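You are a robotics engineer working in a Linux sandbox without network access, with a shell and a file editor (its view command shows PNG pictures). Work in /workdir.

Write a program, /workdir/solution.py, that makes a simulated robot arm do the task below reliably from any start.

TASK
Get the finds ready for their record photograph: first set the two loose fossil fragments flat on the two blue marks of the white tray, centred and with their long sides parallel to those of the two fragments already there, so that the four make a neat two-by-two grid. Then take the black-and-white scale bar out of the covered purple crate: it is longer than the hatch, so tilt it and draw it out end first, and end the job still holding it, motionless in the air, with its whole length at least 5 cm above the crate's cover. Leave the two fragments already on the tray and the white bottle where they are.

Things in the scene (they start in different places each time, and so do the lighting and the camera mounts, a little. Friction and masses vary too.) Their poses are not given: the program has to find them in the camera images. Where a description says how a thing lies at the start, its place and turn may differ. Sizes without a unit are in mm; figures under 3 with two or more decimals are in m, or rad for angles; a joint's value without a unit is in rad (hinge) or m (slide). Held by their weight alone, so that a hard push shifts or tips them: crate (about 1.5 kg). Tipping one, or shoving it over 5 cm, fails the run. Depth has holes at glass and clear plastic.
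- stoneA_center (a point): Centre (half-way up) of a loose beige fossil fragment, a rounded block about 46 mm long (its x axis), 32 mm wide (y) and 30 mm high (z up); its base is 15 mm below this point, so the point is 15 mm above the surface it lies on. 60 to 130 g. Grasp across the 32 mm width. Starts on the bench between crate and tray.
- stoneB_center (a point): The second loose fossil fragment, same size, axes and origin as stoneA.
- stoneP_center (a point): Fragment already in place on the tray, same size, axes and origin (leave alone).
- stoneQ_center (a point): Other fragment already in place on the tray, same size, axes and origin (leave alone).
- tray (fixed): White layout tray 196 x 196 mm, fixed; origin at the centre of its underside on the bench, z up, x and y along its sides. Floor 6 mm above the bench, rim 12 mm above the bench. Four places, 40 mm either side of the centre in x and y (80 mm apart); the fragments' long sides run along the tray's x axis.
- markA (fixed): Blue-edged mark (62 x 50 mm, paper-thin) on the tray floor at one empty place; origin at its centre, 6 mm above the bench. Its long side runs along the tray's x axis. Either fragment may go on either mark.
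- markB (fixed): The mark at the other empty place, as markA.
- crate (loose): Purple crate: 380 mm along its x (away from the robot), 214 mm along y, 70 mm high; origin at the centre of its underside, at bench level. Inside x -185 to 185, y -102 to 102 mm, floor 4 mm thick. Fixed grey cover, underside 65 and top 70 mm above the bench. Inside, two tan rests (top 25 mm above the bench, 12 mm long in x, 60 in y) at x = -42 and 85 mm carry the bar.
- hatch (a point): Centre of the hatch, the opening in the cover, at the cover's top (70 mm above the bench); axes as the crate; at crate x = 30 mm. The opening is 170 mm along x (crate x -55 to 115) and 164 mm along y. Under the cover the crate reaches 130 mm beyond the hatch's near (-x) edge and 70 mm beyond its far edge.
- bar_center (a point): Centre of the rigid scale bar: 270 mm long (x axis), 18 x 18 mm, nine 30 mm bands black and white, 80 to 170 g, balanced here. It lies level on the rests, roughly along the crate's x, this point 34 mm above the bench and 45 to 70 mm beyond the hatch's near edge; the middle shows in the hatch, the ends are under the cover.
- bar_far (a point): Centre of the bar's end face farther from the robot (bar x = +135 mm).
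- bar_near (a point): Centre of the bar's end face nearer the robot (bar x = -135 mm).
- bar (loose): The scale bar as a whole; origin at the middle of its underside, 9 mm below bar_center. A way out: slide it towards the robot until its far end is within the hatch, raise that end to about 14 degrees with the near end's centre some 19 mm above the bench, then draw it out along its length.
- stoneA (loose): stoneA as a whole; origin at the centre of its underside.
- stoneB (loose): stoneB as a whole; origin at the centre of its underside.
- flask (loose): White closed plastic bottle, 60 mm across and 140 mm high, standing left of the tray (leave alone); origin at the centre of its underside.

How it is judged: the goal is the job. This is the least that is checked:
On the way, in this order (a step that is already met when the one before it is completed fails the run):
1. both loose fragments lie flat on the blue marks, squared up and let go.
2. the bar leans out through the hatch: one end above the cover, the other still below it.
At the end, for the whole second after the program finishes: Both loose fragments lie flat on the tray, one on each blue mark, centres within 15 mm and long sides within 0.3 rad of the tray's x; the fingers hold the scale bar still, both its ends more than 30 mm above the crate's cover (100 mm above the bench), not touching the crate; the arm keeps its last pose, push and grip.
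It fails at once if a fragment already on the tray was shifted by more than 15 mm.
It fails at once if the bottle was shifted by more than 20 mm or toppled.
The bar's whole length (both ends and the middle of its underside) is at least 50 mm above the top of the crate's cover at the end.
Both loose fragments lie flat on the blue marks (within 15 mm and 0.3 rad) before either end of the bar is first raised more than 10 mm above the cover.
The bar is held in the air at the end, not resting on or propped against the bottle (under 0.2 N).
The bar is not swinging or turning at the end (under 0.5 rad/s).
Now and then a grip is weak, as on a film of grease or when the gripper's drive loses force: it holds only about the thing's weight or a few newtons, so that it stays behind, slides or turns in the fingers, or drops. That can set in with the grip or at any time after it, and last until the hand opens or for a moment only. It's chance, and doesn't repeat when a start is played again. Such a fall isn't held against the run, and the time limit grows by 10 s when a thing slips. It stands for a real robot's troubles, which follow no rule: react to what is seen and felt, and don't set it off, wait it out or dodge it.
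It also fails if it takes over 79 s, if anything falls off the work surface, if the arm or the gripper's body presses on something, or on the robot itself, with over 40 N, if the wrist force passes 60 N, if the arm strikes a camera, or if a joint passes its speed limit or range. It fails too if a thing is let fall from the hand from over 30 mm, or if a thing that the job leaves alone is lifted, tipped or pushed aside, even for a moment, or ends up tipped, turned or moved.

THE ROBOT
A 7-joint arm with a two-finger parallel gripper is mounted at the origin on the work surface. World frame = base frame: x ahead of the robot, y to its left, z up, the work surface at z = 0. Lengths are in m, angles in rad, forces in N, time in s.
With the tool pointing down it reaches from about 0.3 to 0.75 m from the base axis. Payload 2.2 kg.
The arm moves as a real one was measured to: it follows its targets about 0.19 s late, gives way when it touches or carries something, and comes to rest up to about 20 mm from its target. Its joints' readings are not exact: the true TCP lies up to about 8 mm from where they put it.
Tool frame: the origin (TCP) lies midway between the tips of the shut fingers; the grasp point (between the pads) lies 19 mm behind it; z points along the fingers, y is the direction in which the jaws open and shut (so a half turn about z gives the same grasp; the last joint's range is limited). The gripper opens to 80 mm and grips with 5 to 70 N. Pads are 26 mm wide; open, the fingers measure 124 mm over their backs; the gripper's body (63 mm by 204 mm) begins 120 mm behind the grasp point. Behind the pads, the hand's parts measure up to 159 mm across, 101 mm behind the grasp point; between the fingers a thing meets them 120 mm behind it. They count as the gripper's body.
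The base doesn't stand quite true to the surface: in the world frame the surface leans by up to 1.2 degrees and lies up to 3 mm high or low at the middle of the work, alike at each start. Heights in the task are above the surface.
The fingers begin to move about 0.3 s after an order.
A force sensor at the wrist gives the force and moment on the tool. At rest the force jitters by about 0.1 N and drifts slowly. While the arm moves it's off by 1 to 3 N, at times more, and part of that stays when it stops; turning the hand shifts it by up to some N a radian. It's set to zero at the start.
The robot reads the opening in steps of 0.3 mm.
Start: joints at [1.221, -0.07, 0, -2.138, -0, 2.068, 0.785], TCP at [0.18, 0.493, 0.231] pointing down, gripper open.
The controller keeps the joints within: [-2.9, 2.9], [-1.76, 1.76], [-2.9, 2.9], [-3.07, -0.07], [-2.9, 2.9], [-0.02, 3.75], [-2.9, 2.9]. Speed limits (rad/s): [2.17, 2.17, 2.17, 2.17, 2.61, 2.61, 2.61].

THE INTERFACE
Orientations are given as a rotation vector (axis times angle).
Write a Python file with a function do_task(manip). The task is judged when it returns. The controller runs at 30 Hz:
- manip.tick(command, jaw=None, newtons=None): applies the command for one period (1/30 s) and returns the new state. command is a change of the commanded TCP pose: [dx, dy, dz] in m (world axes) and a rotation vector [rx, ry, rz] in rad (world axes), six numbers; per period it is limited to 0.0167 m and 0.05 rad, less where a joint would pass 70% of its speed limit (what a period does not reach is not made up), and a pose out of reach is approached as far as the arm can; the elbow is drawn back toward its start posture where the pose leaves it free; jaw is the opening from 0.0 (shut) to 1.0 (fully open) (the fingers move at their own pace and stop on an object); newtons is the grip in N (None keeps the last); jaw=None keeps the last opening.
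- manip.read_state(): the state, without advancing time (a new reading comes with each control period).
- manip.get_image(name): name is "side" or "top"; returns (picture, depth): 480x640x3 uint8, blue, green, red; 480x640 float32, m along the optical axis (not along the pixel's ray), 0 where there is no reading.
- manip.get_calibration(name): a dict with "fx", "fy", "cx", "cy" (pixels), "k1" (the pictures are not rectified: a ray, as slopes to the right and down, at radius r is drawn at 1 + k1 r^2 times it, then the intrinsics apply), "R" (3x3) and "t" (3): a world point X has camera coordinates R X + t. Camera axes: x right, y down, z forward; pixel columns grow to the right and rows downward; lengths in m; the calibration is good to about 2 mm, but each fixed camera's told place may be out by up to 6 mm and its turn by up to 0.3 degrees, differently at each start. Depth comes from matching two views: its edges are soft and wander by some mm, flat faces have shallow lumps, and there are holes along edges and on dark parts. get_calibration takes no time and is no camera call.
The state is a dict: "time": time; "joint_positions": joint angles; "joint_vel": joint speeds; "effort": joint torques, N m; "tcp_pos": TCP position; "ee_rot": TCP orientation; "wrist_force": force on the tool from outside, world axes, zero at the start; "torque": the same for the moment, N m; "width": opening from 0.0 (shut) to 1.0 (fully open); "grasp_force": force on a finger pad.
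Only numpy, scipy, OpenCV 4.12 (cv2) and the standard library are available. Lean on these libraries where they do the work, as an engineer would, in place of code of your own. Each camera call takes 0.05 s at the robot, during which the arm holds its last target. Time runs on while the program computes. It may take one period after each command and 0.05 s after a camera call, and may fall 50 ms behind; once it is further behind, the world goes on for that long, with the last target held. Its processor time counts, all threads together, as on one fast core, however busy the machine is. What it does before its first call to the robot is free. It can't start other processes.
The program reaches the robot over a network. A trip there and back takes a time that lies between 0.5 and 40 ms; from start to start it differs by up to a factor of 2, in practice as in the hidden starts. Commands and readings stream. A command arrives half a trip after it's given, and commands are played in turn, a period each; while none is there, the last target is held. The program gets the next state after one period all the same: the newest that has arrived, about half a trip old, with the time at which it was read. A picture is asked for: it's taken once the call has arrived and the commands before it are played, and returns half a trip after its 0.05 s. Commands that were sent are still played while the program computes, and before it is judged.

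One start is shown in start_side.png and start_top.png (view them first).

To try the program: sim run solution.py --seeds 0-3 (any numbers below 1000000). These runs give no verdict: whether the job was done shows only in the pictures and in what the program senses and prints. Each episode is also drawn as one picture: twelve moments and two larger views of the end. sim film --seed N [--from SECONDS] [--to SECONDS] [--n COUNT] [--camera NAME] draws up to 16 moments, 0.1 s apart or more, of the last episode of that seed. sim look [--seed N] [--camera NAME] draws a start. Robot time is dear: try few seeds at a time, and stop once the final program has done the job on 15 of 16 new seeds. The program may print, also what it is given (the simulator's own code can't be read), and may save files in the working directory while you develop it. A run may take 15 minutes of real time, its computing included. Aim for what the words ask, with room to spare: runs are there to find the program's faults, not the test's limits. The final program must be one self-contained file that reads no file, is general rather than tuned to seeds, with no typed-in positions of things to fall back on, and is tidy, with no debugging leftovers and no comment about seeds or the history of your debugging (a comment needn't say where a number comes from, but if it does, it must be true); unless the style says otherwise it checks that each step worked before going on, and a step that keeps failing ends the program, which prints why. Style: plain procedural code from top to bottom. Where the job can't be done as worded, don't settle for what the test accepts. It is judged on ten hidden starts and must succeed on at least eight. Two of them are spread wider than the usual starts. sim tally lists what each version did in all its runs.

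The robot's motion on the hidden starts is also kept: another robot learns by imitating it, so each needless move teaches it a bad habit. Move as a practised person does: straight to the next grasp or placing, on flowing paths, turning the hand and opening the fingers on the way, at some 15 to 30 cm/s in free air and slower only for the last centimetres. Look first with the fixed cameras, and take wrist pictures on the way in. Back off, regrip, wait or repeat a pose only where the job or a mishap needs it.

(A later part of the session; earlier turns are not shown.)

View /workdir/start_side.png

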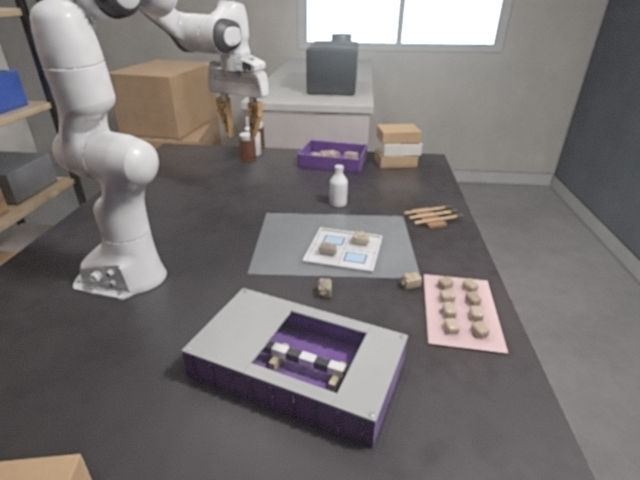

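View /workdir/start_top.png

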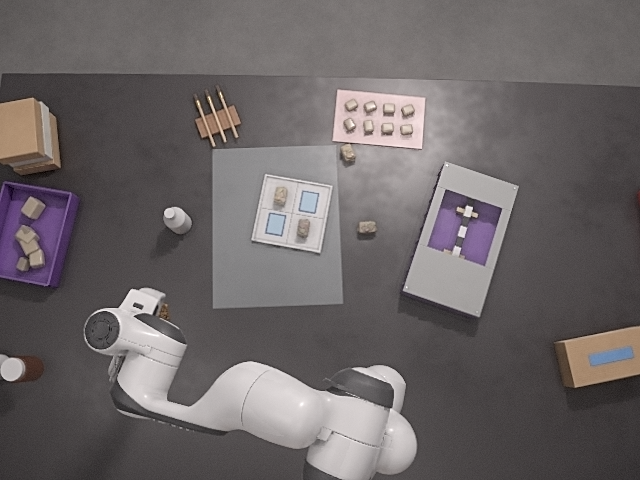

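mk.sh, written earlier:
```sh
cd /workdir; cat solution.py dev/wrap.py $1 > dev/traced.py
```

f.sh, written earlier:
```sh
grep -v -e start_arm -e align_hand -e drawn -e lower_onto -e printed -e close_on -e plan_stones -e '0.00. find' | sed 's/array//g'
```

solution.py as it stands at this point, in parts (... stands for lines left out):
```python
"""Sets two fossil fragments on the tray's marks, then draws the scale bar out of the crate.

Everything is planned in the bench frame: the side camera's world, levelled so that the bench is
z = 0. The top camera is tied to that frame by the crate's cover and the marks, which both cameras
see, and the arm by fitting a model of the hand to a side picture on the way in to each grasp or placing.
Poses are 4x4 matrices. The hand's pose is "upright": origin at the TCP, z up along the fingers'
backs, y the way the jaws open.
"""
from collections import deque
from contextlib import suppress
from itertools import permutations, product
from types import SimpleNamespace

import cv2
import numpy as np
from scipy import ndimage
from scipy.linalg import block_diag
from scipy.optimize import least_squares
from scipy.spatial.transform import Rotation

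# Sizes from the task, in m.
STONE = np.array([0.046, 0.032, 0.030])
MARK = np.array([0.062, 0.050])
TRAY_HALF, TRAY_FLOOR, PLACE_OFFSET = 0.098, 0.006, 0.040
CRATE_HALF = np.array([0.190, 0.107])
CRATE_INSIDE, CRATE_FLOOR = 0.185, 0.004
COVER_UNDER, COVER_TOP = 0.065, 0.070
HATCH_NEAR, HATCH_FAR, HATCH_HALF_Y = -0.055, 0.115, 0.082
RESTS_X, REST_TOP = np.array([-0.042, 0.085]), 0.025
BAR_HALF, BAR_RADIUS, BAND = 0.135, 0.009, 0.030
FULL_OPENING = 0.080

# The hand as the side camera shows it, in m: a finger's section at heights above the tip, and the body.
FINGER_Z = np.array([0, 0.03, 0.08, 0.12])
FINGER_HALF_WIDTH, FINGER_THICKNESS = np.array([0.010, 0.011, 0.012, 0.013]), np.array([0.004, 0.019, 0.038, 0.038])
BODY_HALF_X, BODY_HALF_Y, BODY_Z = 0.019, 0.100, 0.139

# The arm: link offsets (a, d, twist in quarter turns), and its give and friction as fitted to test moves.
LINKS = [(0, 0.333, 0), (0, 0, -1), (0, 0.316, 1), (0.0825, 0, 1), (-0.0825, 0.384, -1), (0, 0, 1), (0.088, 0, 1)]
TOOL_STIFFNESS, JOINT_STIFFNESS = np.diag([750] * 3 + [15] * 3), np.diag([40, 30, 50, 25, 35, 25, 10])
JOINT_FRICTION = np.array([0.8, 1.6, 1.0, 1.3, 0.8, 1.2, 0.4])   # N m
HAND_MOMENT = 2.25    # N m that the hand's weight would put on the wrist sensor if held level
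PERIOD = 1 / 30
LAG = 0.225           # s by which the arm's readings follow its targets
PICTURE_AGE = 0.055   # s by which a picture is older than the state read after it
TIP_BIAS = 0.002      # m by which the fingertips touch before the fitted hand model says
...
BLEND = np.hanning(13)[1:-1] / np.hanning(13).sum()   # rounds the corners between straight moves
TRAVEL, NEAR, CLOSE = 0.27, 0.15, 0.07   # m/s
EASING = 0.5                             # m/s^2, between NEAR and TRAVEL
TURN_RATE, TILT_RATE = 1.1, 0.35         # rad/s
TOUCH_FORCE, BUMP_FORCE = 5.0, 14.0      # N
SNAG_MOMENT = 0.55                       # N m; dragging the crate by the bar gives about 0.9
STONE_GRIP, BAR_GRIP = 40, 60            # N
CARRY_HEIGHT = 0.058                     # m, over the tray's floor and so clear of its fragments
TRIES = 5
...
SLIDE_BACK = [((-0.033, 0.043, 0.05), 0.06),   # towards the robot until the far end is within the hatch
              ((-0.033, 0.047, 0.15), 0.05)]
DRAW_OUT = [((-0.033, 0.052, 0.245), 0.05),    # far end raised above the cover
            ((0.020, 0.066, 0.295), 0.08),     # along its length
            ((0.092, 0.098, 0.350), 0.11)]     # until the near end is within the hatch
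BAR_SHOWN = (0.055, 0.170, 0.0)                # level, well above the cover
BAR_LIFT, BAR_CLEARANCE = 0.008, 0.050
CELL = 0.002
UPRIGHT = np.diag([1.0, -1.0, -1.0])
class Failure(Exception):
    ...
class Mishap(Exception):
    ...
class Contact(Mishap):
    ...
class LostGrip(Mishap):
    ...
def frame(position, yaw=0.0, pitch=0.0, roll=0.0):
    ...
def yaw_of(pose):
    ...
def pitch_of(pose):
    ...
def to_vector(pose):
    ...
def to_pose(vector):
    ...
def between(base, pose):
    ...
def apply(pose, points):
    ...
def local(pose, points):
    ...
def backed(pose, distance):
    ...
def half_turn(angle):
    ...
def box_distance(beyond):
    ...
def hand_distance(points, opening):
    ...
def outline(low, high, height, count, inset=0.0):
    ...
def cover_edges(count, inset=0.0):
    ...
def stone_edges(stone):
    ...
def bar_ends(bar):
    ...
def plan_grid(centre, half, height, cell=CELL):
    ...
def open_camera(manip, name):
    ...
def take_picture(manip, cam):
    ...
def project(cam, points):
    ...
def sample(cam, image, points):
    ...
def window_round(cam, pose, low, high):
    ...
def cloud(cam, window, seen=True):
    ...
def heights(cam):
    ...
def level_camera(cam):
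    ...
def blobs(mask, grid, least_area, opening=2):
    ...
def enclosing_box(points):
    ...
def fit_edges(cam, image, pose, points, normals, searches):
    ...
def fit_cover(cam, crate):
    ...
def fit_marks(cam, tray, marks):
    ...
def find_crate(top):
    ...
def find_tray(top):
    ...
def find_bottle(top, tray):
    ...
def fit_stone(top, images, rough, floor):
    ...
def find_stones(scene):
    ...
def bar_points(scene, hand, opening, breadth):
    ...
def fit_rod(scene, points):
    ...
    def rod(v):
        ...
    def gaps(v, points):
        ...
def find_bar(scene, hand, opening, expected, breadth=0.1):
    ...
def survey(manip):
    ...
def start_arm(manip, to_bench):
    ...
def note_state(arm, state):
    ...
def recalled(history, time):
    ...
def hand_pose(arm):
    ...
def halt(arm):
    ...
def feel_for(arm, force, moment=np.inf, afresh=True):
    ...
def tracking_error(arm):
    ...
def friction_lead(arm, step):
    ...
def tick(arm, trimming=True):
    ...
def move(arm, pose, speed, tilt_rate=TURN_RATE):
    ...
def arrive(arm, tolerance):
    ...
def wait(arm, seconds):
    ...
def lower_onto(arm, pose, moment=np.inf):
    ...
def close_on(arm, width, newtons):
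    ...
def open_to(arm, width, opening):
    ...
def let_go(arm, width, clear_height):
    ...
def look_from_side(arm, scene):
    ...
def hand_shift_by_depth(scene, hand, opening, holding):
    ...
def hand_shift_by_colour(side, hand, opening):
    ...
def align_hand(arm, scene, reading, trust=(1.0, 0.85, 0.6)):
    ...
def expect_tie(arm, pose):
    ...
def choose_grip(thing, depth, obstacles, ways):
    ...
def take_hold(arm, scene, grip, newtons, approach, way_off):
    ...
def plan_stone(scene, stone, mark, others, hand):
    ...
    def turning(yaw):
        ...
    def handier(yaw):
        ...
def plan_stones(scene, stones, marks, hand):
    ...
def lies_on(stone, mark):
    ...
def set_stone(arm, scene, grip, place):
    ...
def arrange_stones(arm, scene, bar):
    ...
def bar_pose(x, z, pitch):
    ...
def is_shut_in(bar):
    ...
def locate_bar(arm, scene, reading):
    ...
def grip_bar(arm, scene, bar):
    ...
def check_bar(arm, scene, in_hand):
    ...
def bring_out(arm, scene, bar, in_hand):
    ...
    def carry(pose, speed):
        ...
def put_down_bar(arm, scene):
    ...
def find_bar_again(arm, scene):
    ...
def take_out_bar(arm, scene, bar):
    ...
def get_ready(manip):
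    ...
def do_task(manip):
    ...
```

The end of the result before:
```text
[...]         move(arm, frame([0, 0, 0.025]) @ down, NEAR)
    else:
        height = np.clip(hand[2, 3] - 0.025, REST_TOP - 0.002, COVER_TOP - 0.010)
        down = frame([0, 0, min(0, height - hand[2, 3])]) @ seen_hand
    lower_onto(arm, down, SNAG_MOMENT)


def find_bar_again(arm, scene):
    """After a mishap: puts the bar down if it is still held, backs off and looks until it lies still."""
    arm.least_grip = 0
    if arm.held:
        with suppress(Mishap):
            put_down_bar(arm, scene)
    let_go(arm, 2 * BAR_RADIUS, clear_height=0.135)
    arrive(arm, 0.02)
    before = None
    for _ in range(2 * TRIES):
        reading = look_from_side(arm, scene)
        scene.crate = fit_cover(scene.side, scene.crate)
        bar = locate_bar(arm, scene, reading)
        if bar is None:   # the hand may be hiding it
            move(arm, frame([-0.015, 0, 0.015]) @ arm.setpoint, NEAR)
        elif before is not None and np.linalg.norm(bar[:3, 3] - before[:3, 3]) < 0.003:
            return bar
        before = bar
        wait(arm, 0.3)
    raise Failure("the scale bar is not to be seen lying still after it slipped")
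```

```bash
cd /workdir && sed -n 1000,1050p solution.py; awk 'length>125{print FILENAME":"NR": "length}' solution.py; for c in $(grep -oE '^[A-Z_, ]+ =' solution.py | tr -d '=' | tr ',' ' '); do n=$(grep -cw $c solution.py); [ $n -lt 2 ] && echo unused $c; done; for f in $(grep -oP '^def \K\w+' solution.py); do n=$(grep -cw $f solution.py); [ $n -lt 2 ] && echo unusedf $f; done; sim tally | tail -40
```

View /workdir/pics/film_40_25.png

```text
    raise Failure("the scale bar is not to be seen lying still after it slipped")


def take_out_bar(arm, scene, bar):
    for _ in range(TRIES):
        try:
            bring_out(arm, scene, bar, grip_bar(arm, scene, bar))
            return
        except Mishap as mishap:
            print(f"Scale bar: {mishap}; looking again.")
            bar = find_bar_again(arm, scene)
    raise Failure(f"the scale bar is still not out after {TRIES} tries")


# ---------------------------------------------------------------- the job

def get_ready(manip):
    """Looks until the scene, the hand and the bar are all found."""
    for _ in range(TRIES):
        try:
            scene = survey(manip)
        except Failure as failure:
            reason = failure
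            continue
        arm = start_arm(manip, scene.tilt)
        start = to_pose(arm.reading)
        align_hand(arm, scene, start, trust=1.0)
        halt(arm)
        bar = locate_bar(arm, scene, start)
        if bar is not None:
            return scene, arm, bar
        reason = "the scale bar is not in view"
    raise Failure(reason)


def do_task(manip):
    try:
        scene, arm, bar = get_ready(manip)
        arrange_stones(arm, scene, bar)
        take_out_bar(arm, scene, bar)
        print("Done: both fragments are on their marks and the bar is held above the crate.")
    except (Failure, Mishap) as reason:
        print(f"Stopped: {reason}.")
unused CRATE_FLOOR
unusedf do_task
version 1, dev/cap.py: 2 runs, on seeds 0-1; peak wrist force 0 N, highest fall 0 mm, largest shift of a thing to be left alone 0 mm
version 2, dev/cap.py: 10 runs, on seeds 2-11; peak wrist force 0 N, highest fall 0 mm, largest shift of a thing to be left alone 0 mm
version 3, dev/probe.py: 1 runs, on seeds 1; peak wrist force 2 N, highest fall 0 mm, largest shift of a thing to be left alone 0 mm
version 4, dev/traced.py: 1 runs, on seeds 11; peak wrist force 9 N, highest fall 0 mm, largest shift of a thing to be left alone 0 mm
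version 5, dev/traced.py: 3 runs, on seeds 11-13; peak wrist force 15 N, highest fall 0 mm, largest shift of a thing to be left alone 0 mm
version 6, dev/traced.py: 4 runs, on seeds 11-14; peak wrist force 10 N, highest fall 0 mm, largest shift of a thing to be left alone 0 mm
version 7, dev/traced.py: 6 runs, on seeds 12-17; peak wrist force 7 N, highest fall 2 mm, largest shift of a thing to be left alone 0 mm
version 8, dev/traced.py: 6 runs, on seeds 12,17-21; peak wrist force 7 N, highest fall 6 mm, largest shift of a thing to be left alone 0 mm
version 9, dev/traced.py: 2 runs, on seeds 21-22; peak wrist force 17 N, highest fall 70 mm, largest shift of a thing to be left alone 0 mm
version 10, dev/traced.py: 2 runs, on seeds 22-23; peak wrist force 7 N, highest fall 77 mm, largest shift of a thing to be left alone 0 mm
version 11, dev/traced.py: 3 runs, on seeds 24-26; peak wrist force 21 N, highest fall 45 mm, largest shift of a thing to be left alone 0 mm
The program as it stands hasn't run.
```

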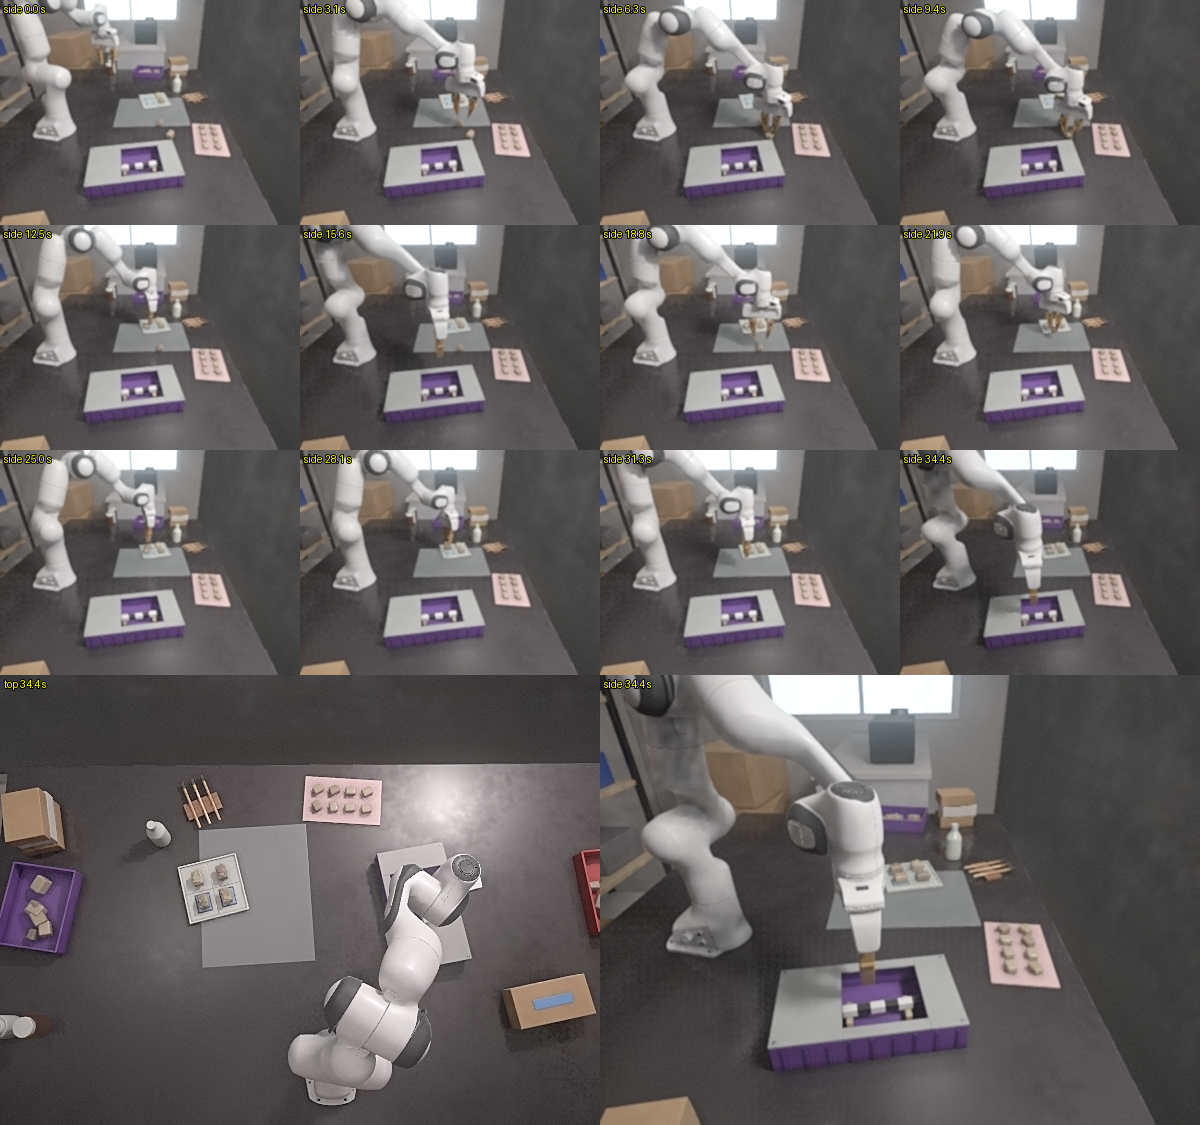

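```bash
cd /workdir && python3 - <<'E'
s=open('solution.py').read()
s=s.replace("CRATE_INSIDE, CRATE_FLOOR = 0.185, 0.004","CRATE_INSIDE = 0.185")
s=s.replace("# The arm: link offsets (a, d, twist in quarter turns), and its give and friction as fitted to test moves.","# The arm: link offsets (a, d, twist in quarter turns), and a rough model of its give and friction.")
s=s.replace("""see, and the arm by fitting a model of the hand to a side picture on the way in to each grasp or placing.
Poses are 4x4 matrices. The hand's pose is "upright": origin at the TCP, z up along the fingers'
backs, y the way the jaws open.""","""see, and the arm by fitting a model of the hand to a side picture on the way in to each grasp or
placing. Poses are 4x4 matrices. The hand's pose is "upright": origin at the TCP, z up along the
fingers' backs, y the way the jaws open.""")
open('solution.py','w').write(s)
E
sim run solution.py --seeds 100-103
```

```text
seed 100: ran (31.2 s, 0.17 s of it while the program computed)
  peaks (forces smoothed over 0.04 s; joint_speed as a share of its limit): {'wrist_N': 2.46, 'joint_speed': 0.55}
  printed:
    Scale bar: it shifted in the fingers; looking again.
    Done: both fragments are on their marks and the bar is held above the crate.
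seed 101: ran (27.19 s, 0.13 s of it while the program computed)
  peaks (forces smoothed over 0.04 s; joint_speed as a share of its limit): {'wrist_N': 2.42, 'joint_speed': 0.57}
  printed:
    Done: both fragments are on their marks and the bar is held above the crate.
seed 102: ran (24.22 s, 0.13 s of it while the program computed)
  peaks (forces smoothed over 0.04 s; joint_speed as a share of its limit): {'wrist_N': 2.5, 'joint_speed': 0.4}
  printed:
    Done: both fragments are on their marks and the bar is held above the crate.
seed 103: ran (27.1 s, 0.14 s of it while the program computed)
  peaks (forces smoothed over 0.04 s; joint_speed as a share of its limit): {'wrist_N': 4.4, 'joint_speed': 0.54}
  printed:
    Done: both fragments are on their marks and the bar is held above the crate.
seed 100 drawn, picture: /workdir/pics/film_44_100.png
seed 101 drawn, picture: /workdir/pics/film_44_101.png
seed 102 drawn, picture: /workdir/pics/film_44_102.png
seed 103 drawn, picture: /workdir/pics/film_44_103.png
4 run
```

View /workdir/pics/film_44_100.png

View /workdir/pics/film_44_101.png

View /workdir/pics/film_44_102.png

View /workdir/pics/film_44_103.png

```bash
cd /workdir && sim film --seed 100 --from 15 --to 26 --n 16 --camera side; sim tally | tail -3
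```

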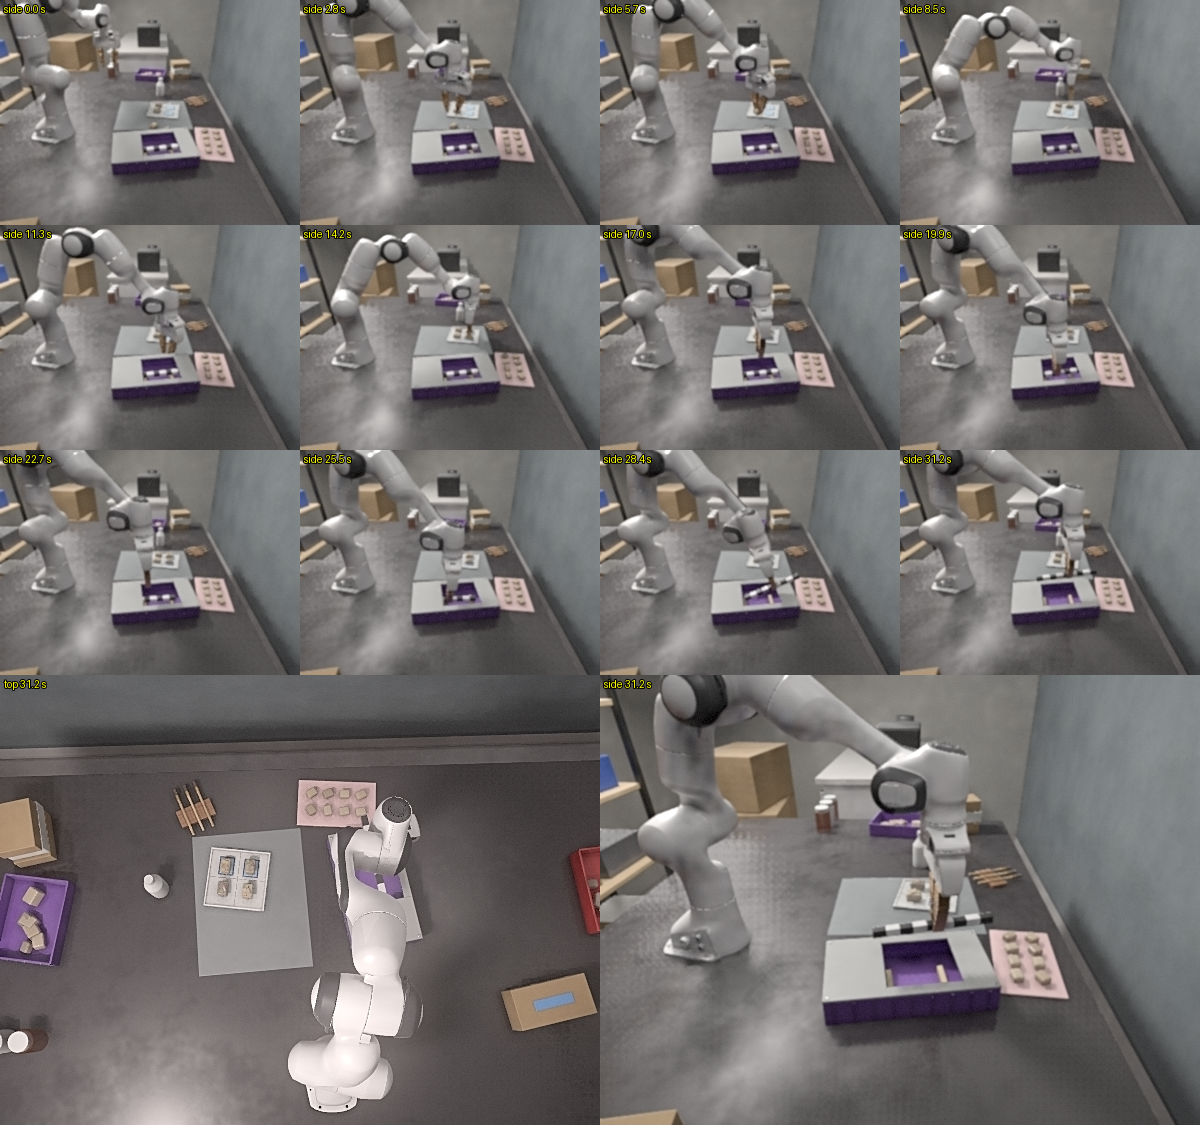

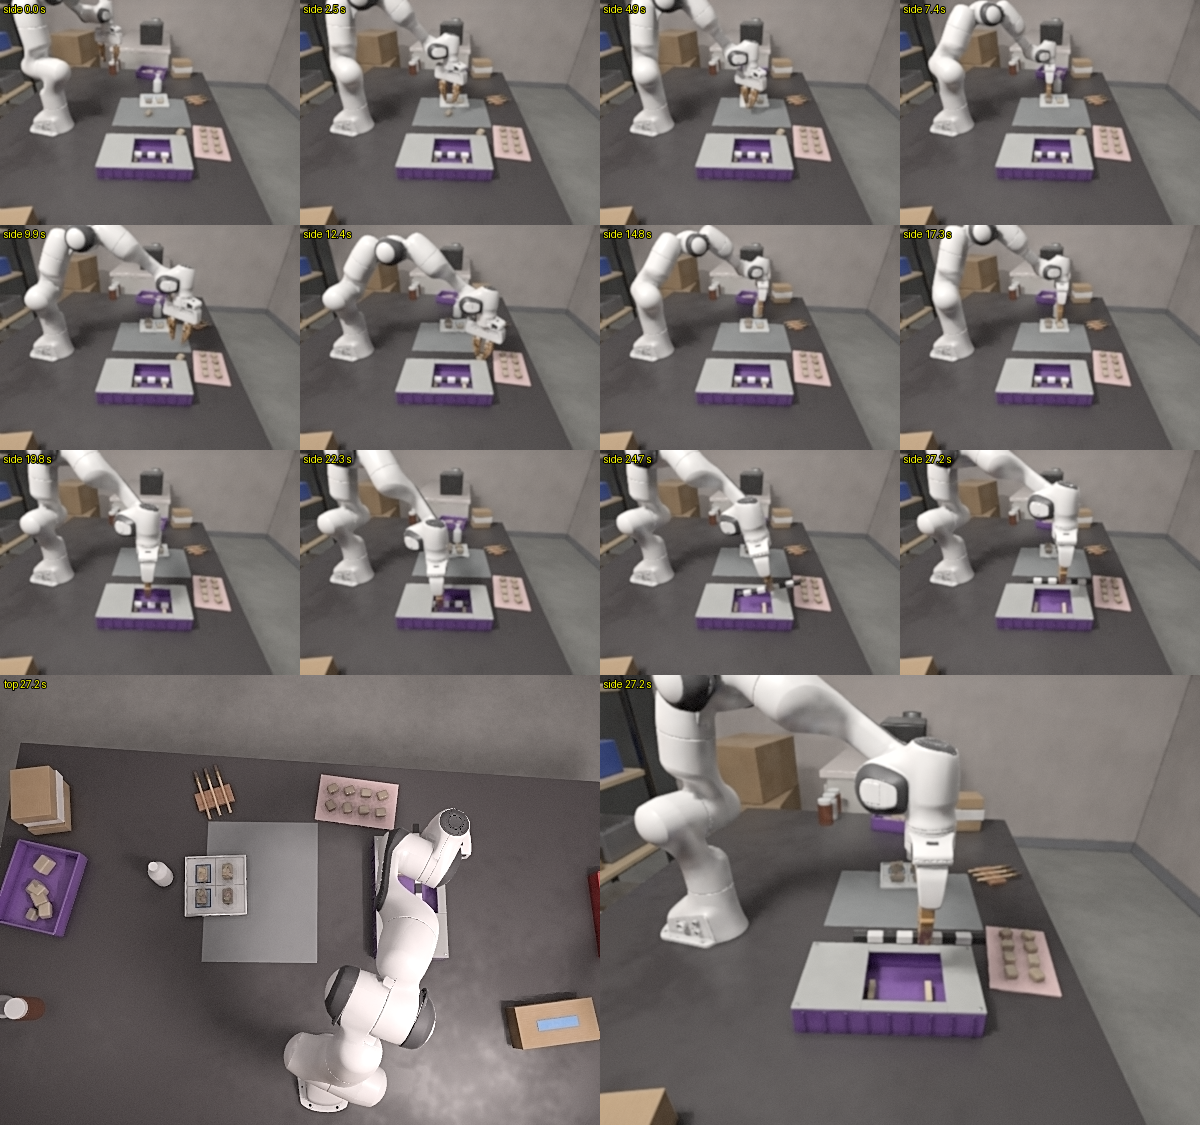

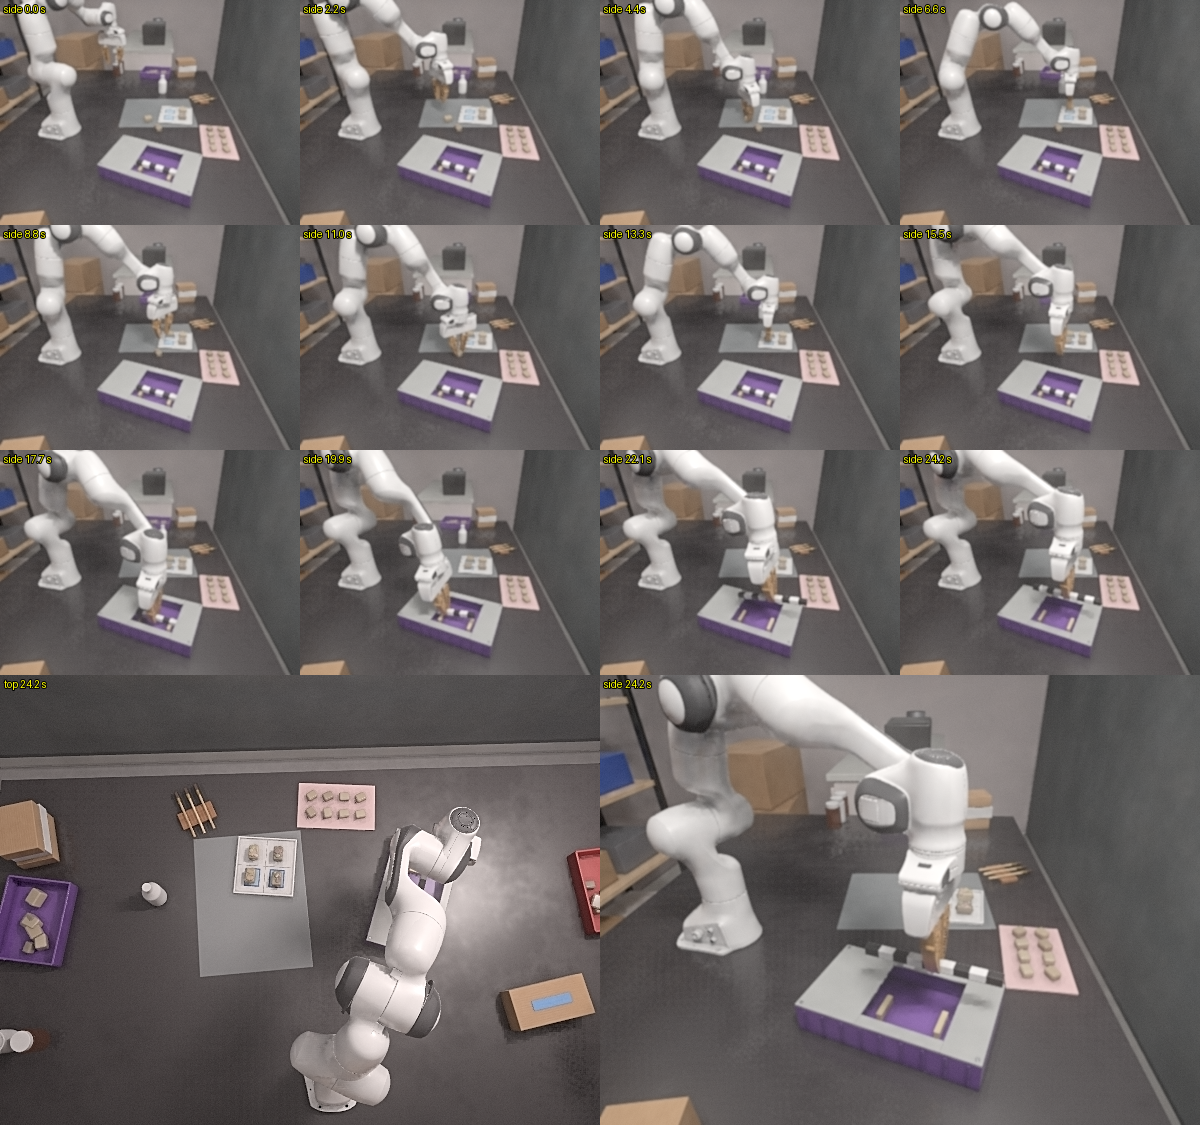

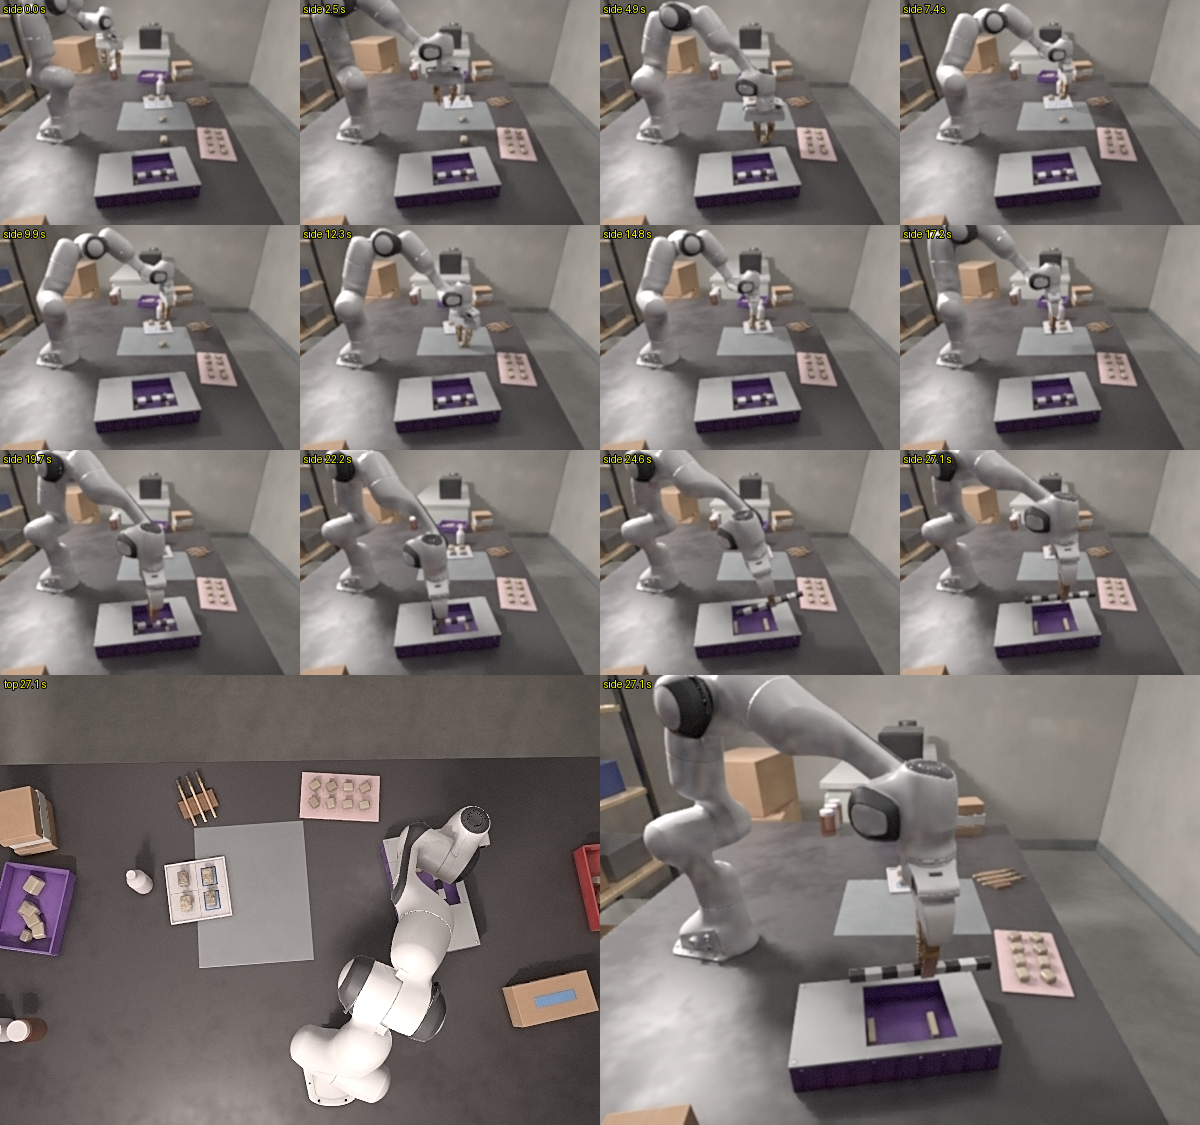

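```text
picture: /workdir/pics/part_0_100.png
version 10, dev/traced.py: 2 runs, on seeds 22-23; peak wrist force 7 N, highest fall 77 mm, largest shift of a thing to be left alone 0 mm
version 11, dev/traced.py: 3 runs, on seeds 24-26; peak wrist force 21 N, highest fall 45 mm, largest shift of a thing to be left alone 0 mm
version 12, solution.py as it stands: 4 runs, on seeds 100-103; peak wrist force 4 N, highest fall 3 mm, largest shift of a thing to be left alone 0 mm
```

View /workdir/pics/part_0_100.png

```bash
cd /workdir && cat dev/mk.sh dev/f.sh; ls dev; sh dev/mk.sh; diff solution.py dev/traced.py | head -120
```

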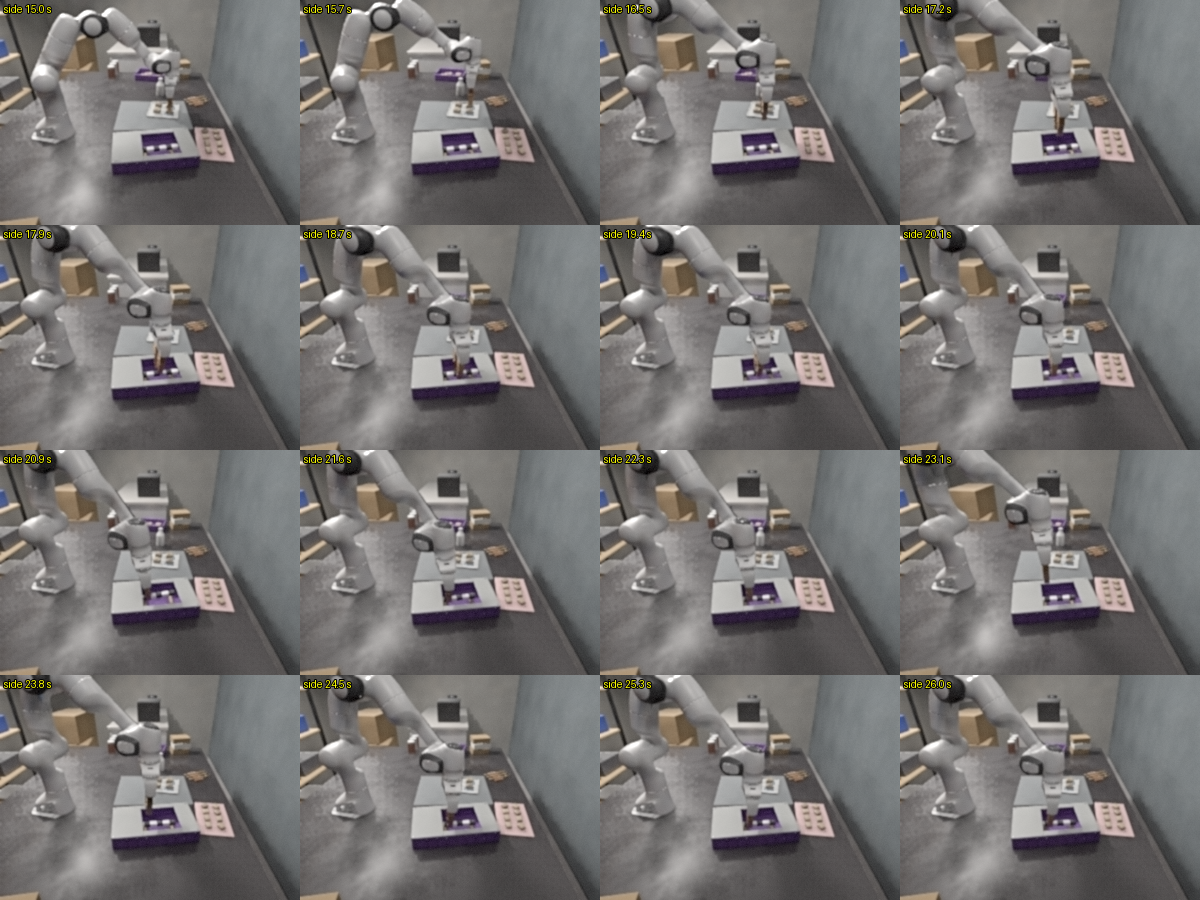

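```text
cd /workdir; cat solution.py dev/wrap.py $1 > dev/traced.py
grep -v -e start_arm -e align_hand -e drawn -e lower_onto -e printed -e close_on -e plan_stones -e '0.00. find' | sed 's/array//g'
age.py
cap.py
f.sh
fault_bar.py
fault_stone.py
fr.py
fr2.py
geo.py
mk.sh
per.py
plan.txt
plan2.txt
probe.py
rp.py
show.py
t1.py
t10.py
t11.py
t12.py
t13.py
t14.py
t15.py
t2.py
t3.py
t4.py
t5.py
t6.py
t7.py
t8.py
t9.py
touch.py
traced.py
v2.py
v3.py
v4.py
view.py
wrap.py
1042a1043,1084
> 
> # ======== dev wrapper
> import pickle as _pk, os as _os, time as _tm
> np.set_printoptions(precision=1,suppress=True,linewidth=200)
> _LOG=dict(ticks=[],pics=[],ev=[])
> _G={}
> class _M:
>     def __init__(s,m): s.m=m; s.t=0
>     def tick(s,c,jaw=None,newtons=None):
>         jaw,newtons=_fault(s,jaw,newtons)
>         st=s.m.tick(c,jaw,newtons); s.t=st['time']; a=_G.get('arm')
>         _LOG['ticks'].append(dict(st=st,cmd=np.array(c),jaw=jaw,to_bench=a.to_bench.copy(),target=BLEND@np.array(a.queue),trim=a.trim.copy(),sp=a.setpoint.copy())); return st
>     def read_state(s): return s.m.read_state()
>     def get_calibration(s,n): _LOG[n+'_cal']=s.m.get_calibration(n); return s.m.get_calibration(n)
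>     def get_image(s,n):
>         r=s.m.get_image(n); _LOG['pics'].append((n,r,s.m.read_state(),len(_LOG['ticks']))); return r
> def _fault(s,jaw,newtons): return jaw,newtons
> def _trace(name,show):
>     f=globals()[name]
>     def g(*a,**k):
>         pre=a[0].to_bench.copy() if name=='align_hand' else None
>         t=_tm.process_time(); r=f(*a,**k); t=_tm.process_time()-t
>         print(f"[{_G['m'].t:5.2f}] {name} ({t*1e3:.0f}ms)",show(a,r,pre)); return r
>     globals()[name]=g
> def _v(p): return None if p is None else np.r_[to_vector(p)[:3]*1e3,np.degrees(to_vector(p)[3:])]
> _trace('start_arm',lambda a,r,p:_G.update(arm=r))
> _trace('survey',lambda a,r,p:(_G.update(scene=r),_v(r.crate),_v(r.tray))[1:])
> _trace('align_hand',lambda a,r,p:((a[0].to_bench-p)[:3,3]*1e3,a[0].to_bench[:3,3]*1e3))
> _trace('find_stones',lambda a,r,p:[(_v(s)[[0,1,3]],min((_v(between(m,s))[[0,1,3]] for m in a[0].marks),key=lambda v:np.hypot(*v[:2]))) for s in r])
> _trace('plan_stones',lambda a,r,p:[(_v(g.hand),round(g.opening*1e3),round(float(g.room)*1e3)) for g,_ in r])
> _trace('find_bar',lambda a,r,p:(_v(r),'exp',_v(a[3])))
> _trace('close_on',lambda a,r,p:(round(a[0].opening*1e3,1),round(a[0].state['grasp_force'],1)))
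> _trace('lower_onto',lambda a,r,p:(_v(between(a[1],hand_pose(a[0]))),a[0].state['wrist_force']))
> _do=do_task
> def do_task(manip):
>     _G['m']=m=_M(manip)
>     try: _do(m)
>     finally:
>         sc=_G.get('scene')
>         if sc: _LOG['scene']=dict(crate=sc.crate,tray=sc.tray,marks=sc.marks,taken=sc.taken,top=sc.top.pose,side=sc.side.pose)
>         key=int(abs(_LOG['top_cal']['t'][0])*1e6); print('log',key)
>         _pk.dump(_LOG,open('/workdir/data/run_%d.pkl'%key,'wb'))
```

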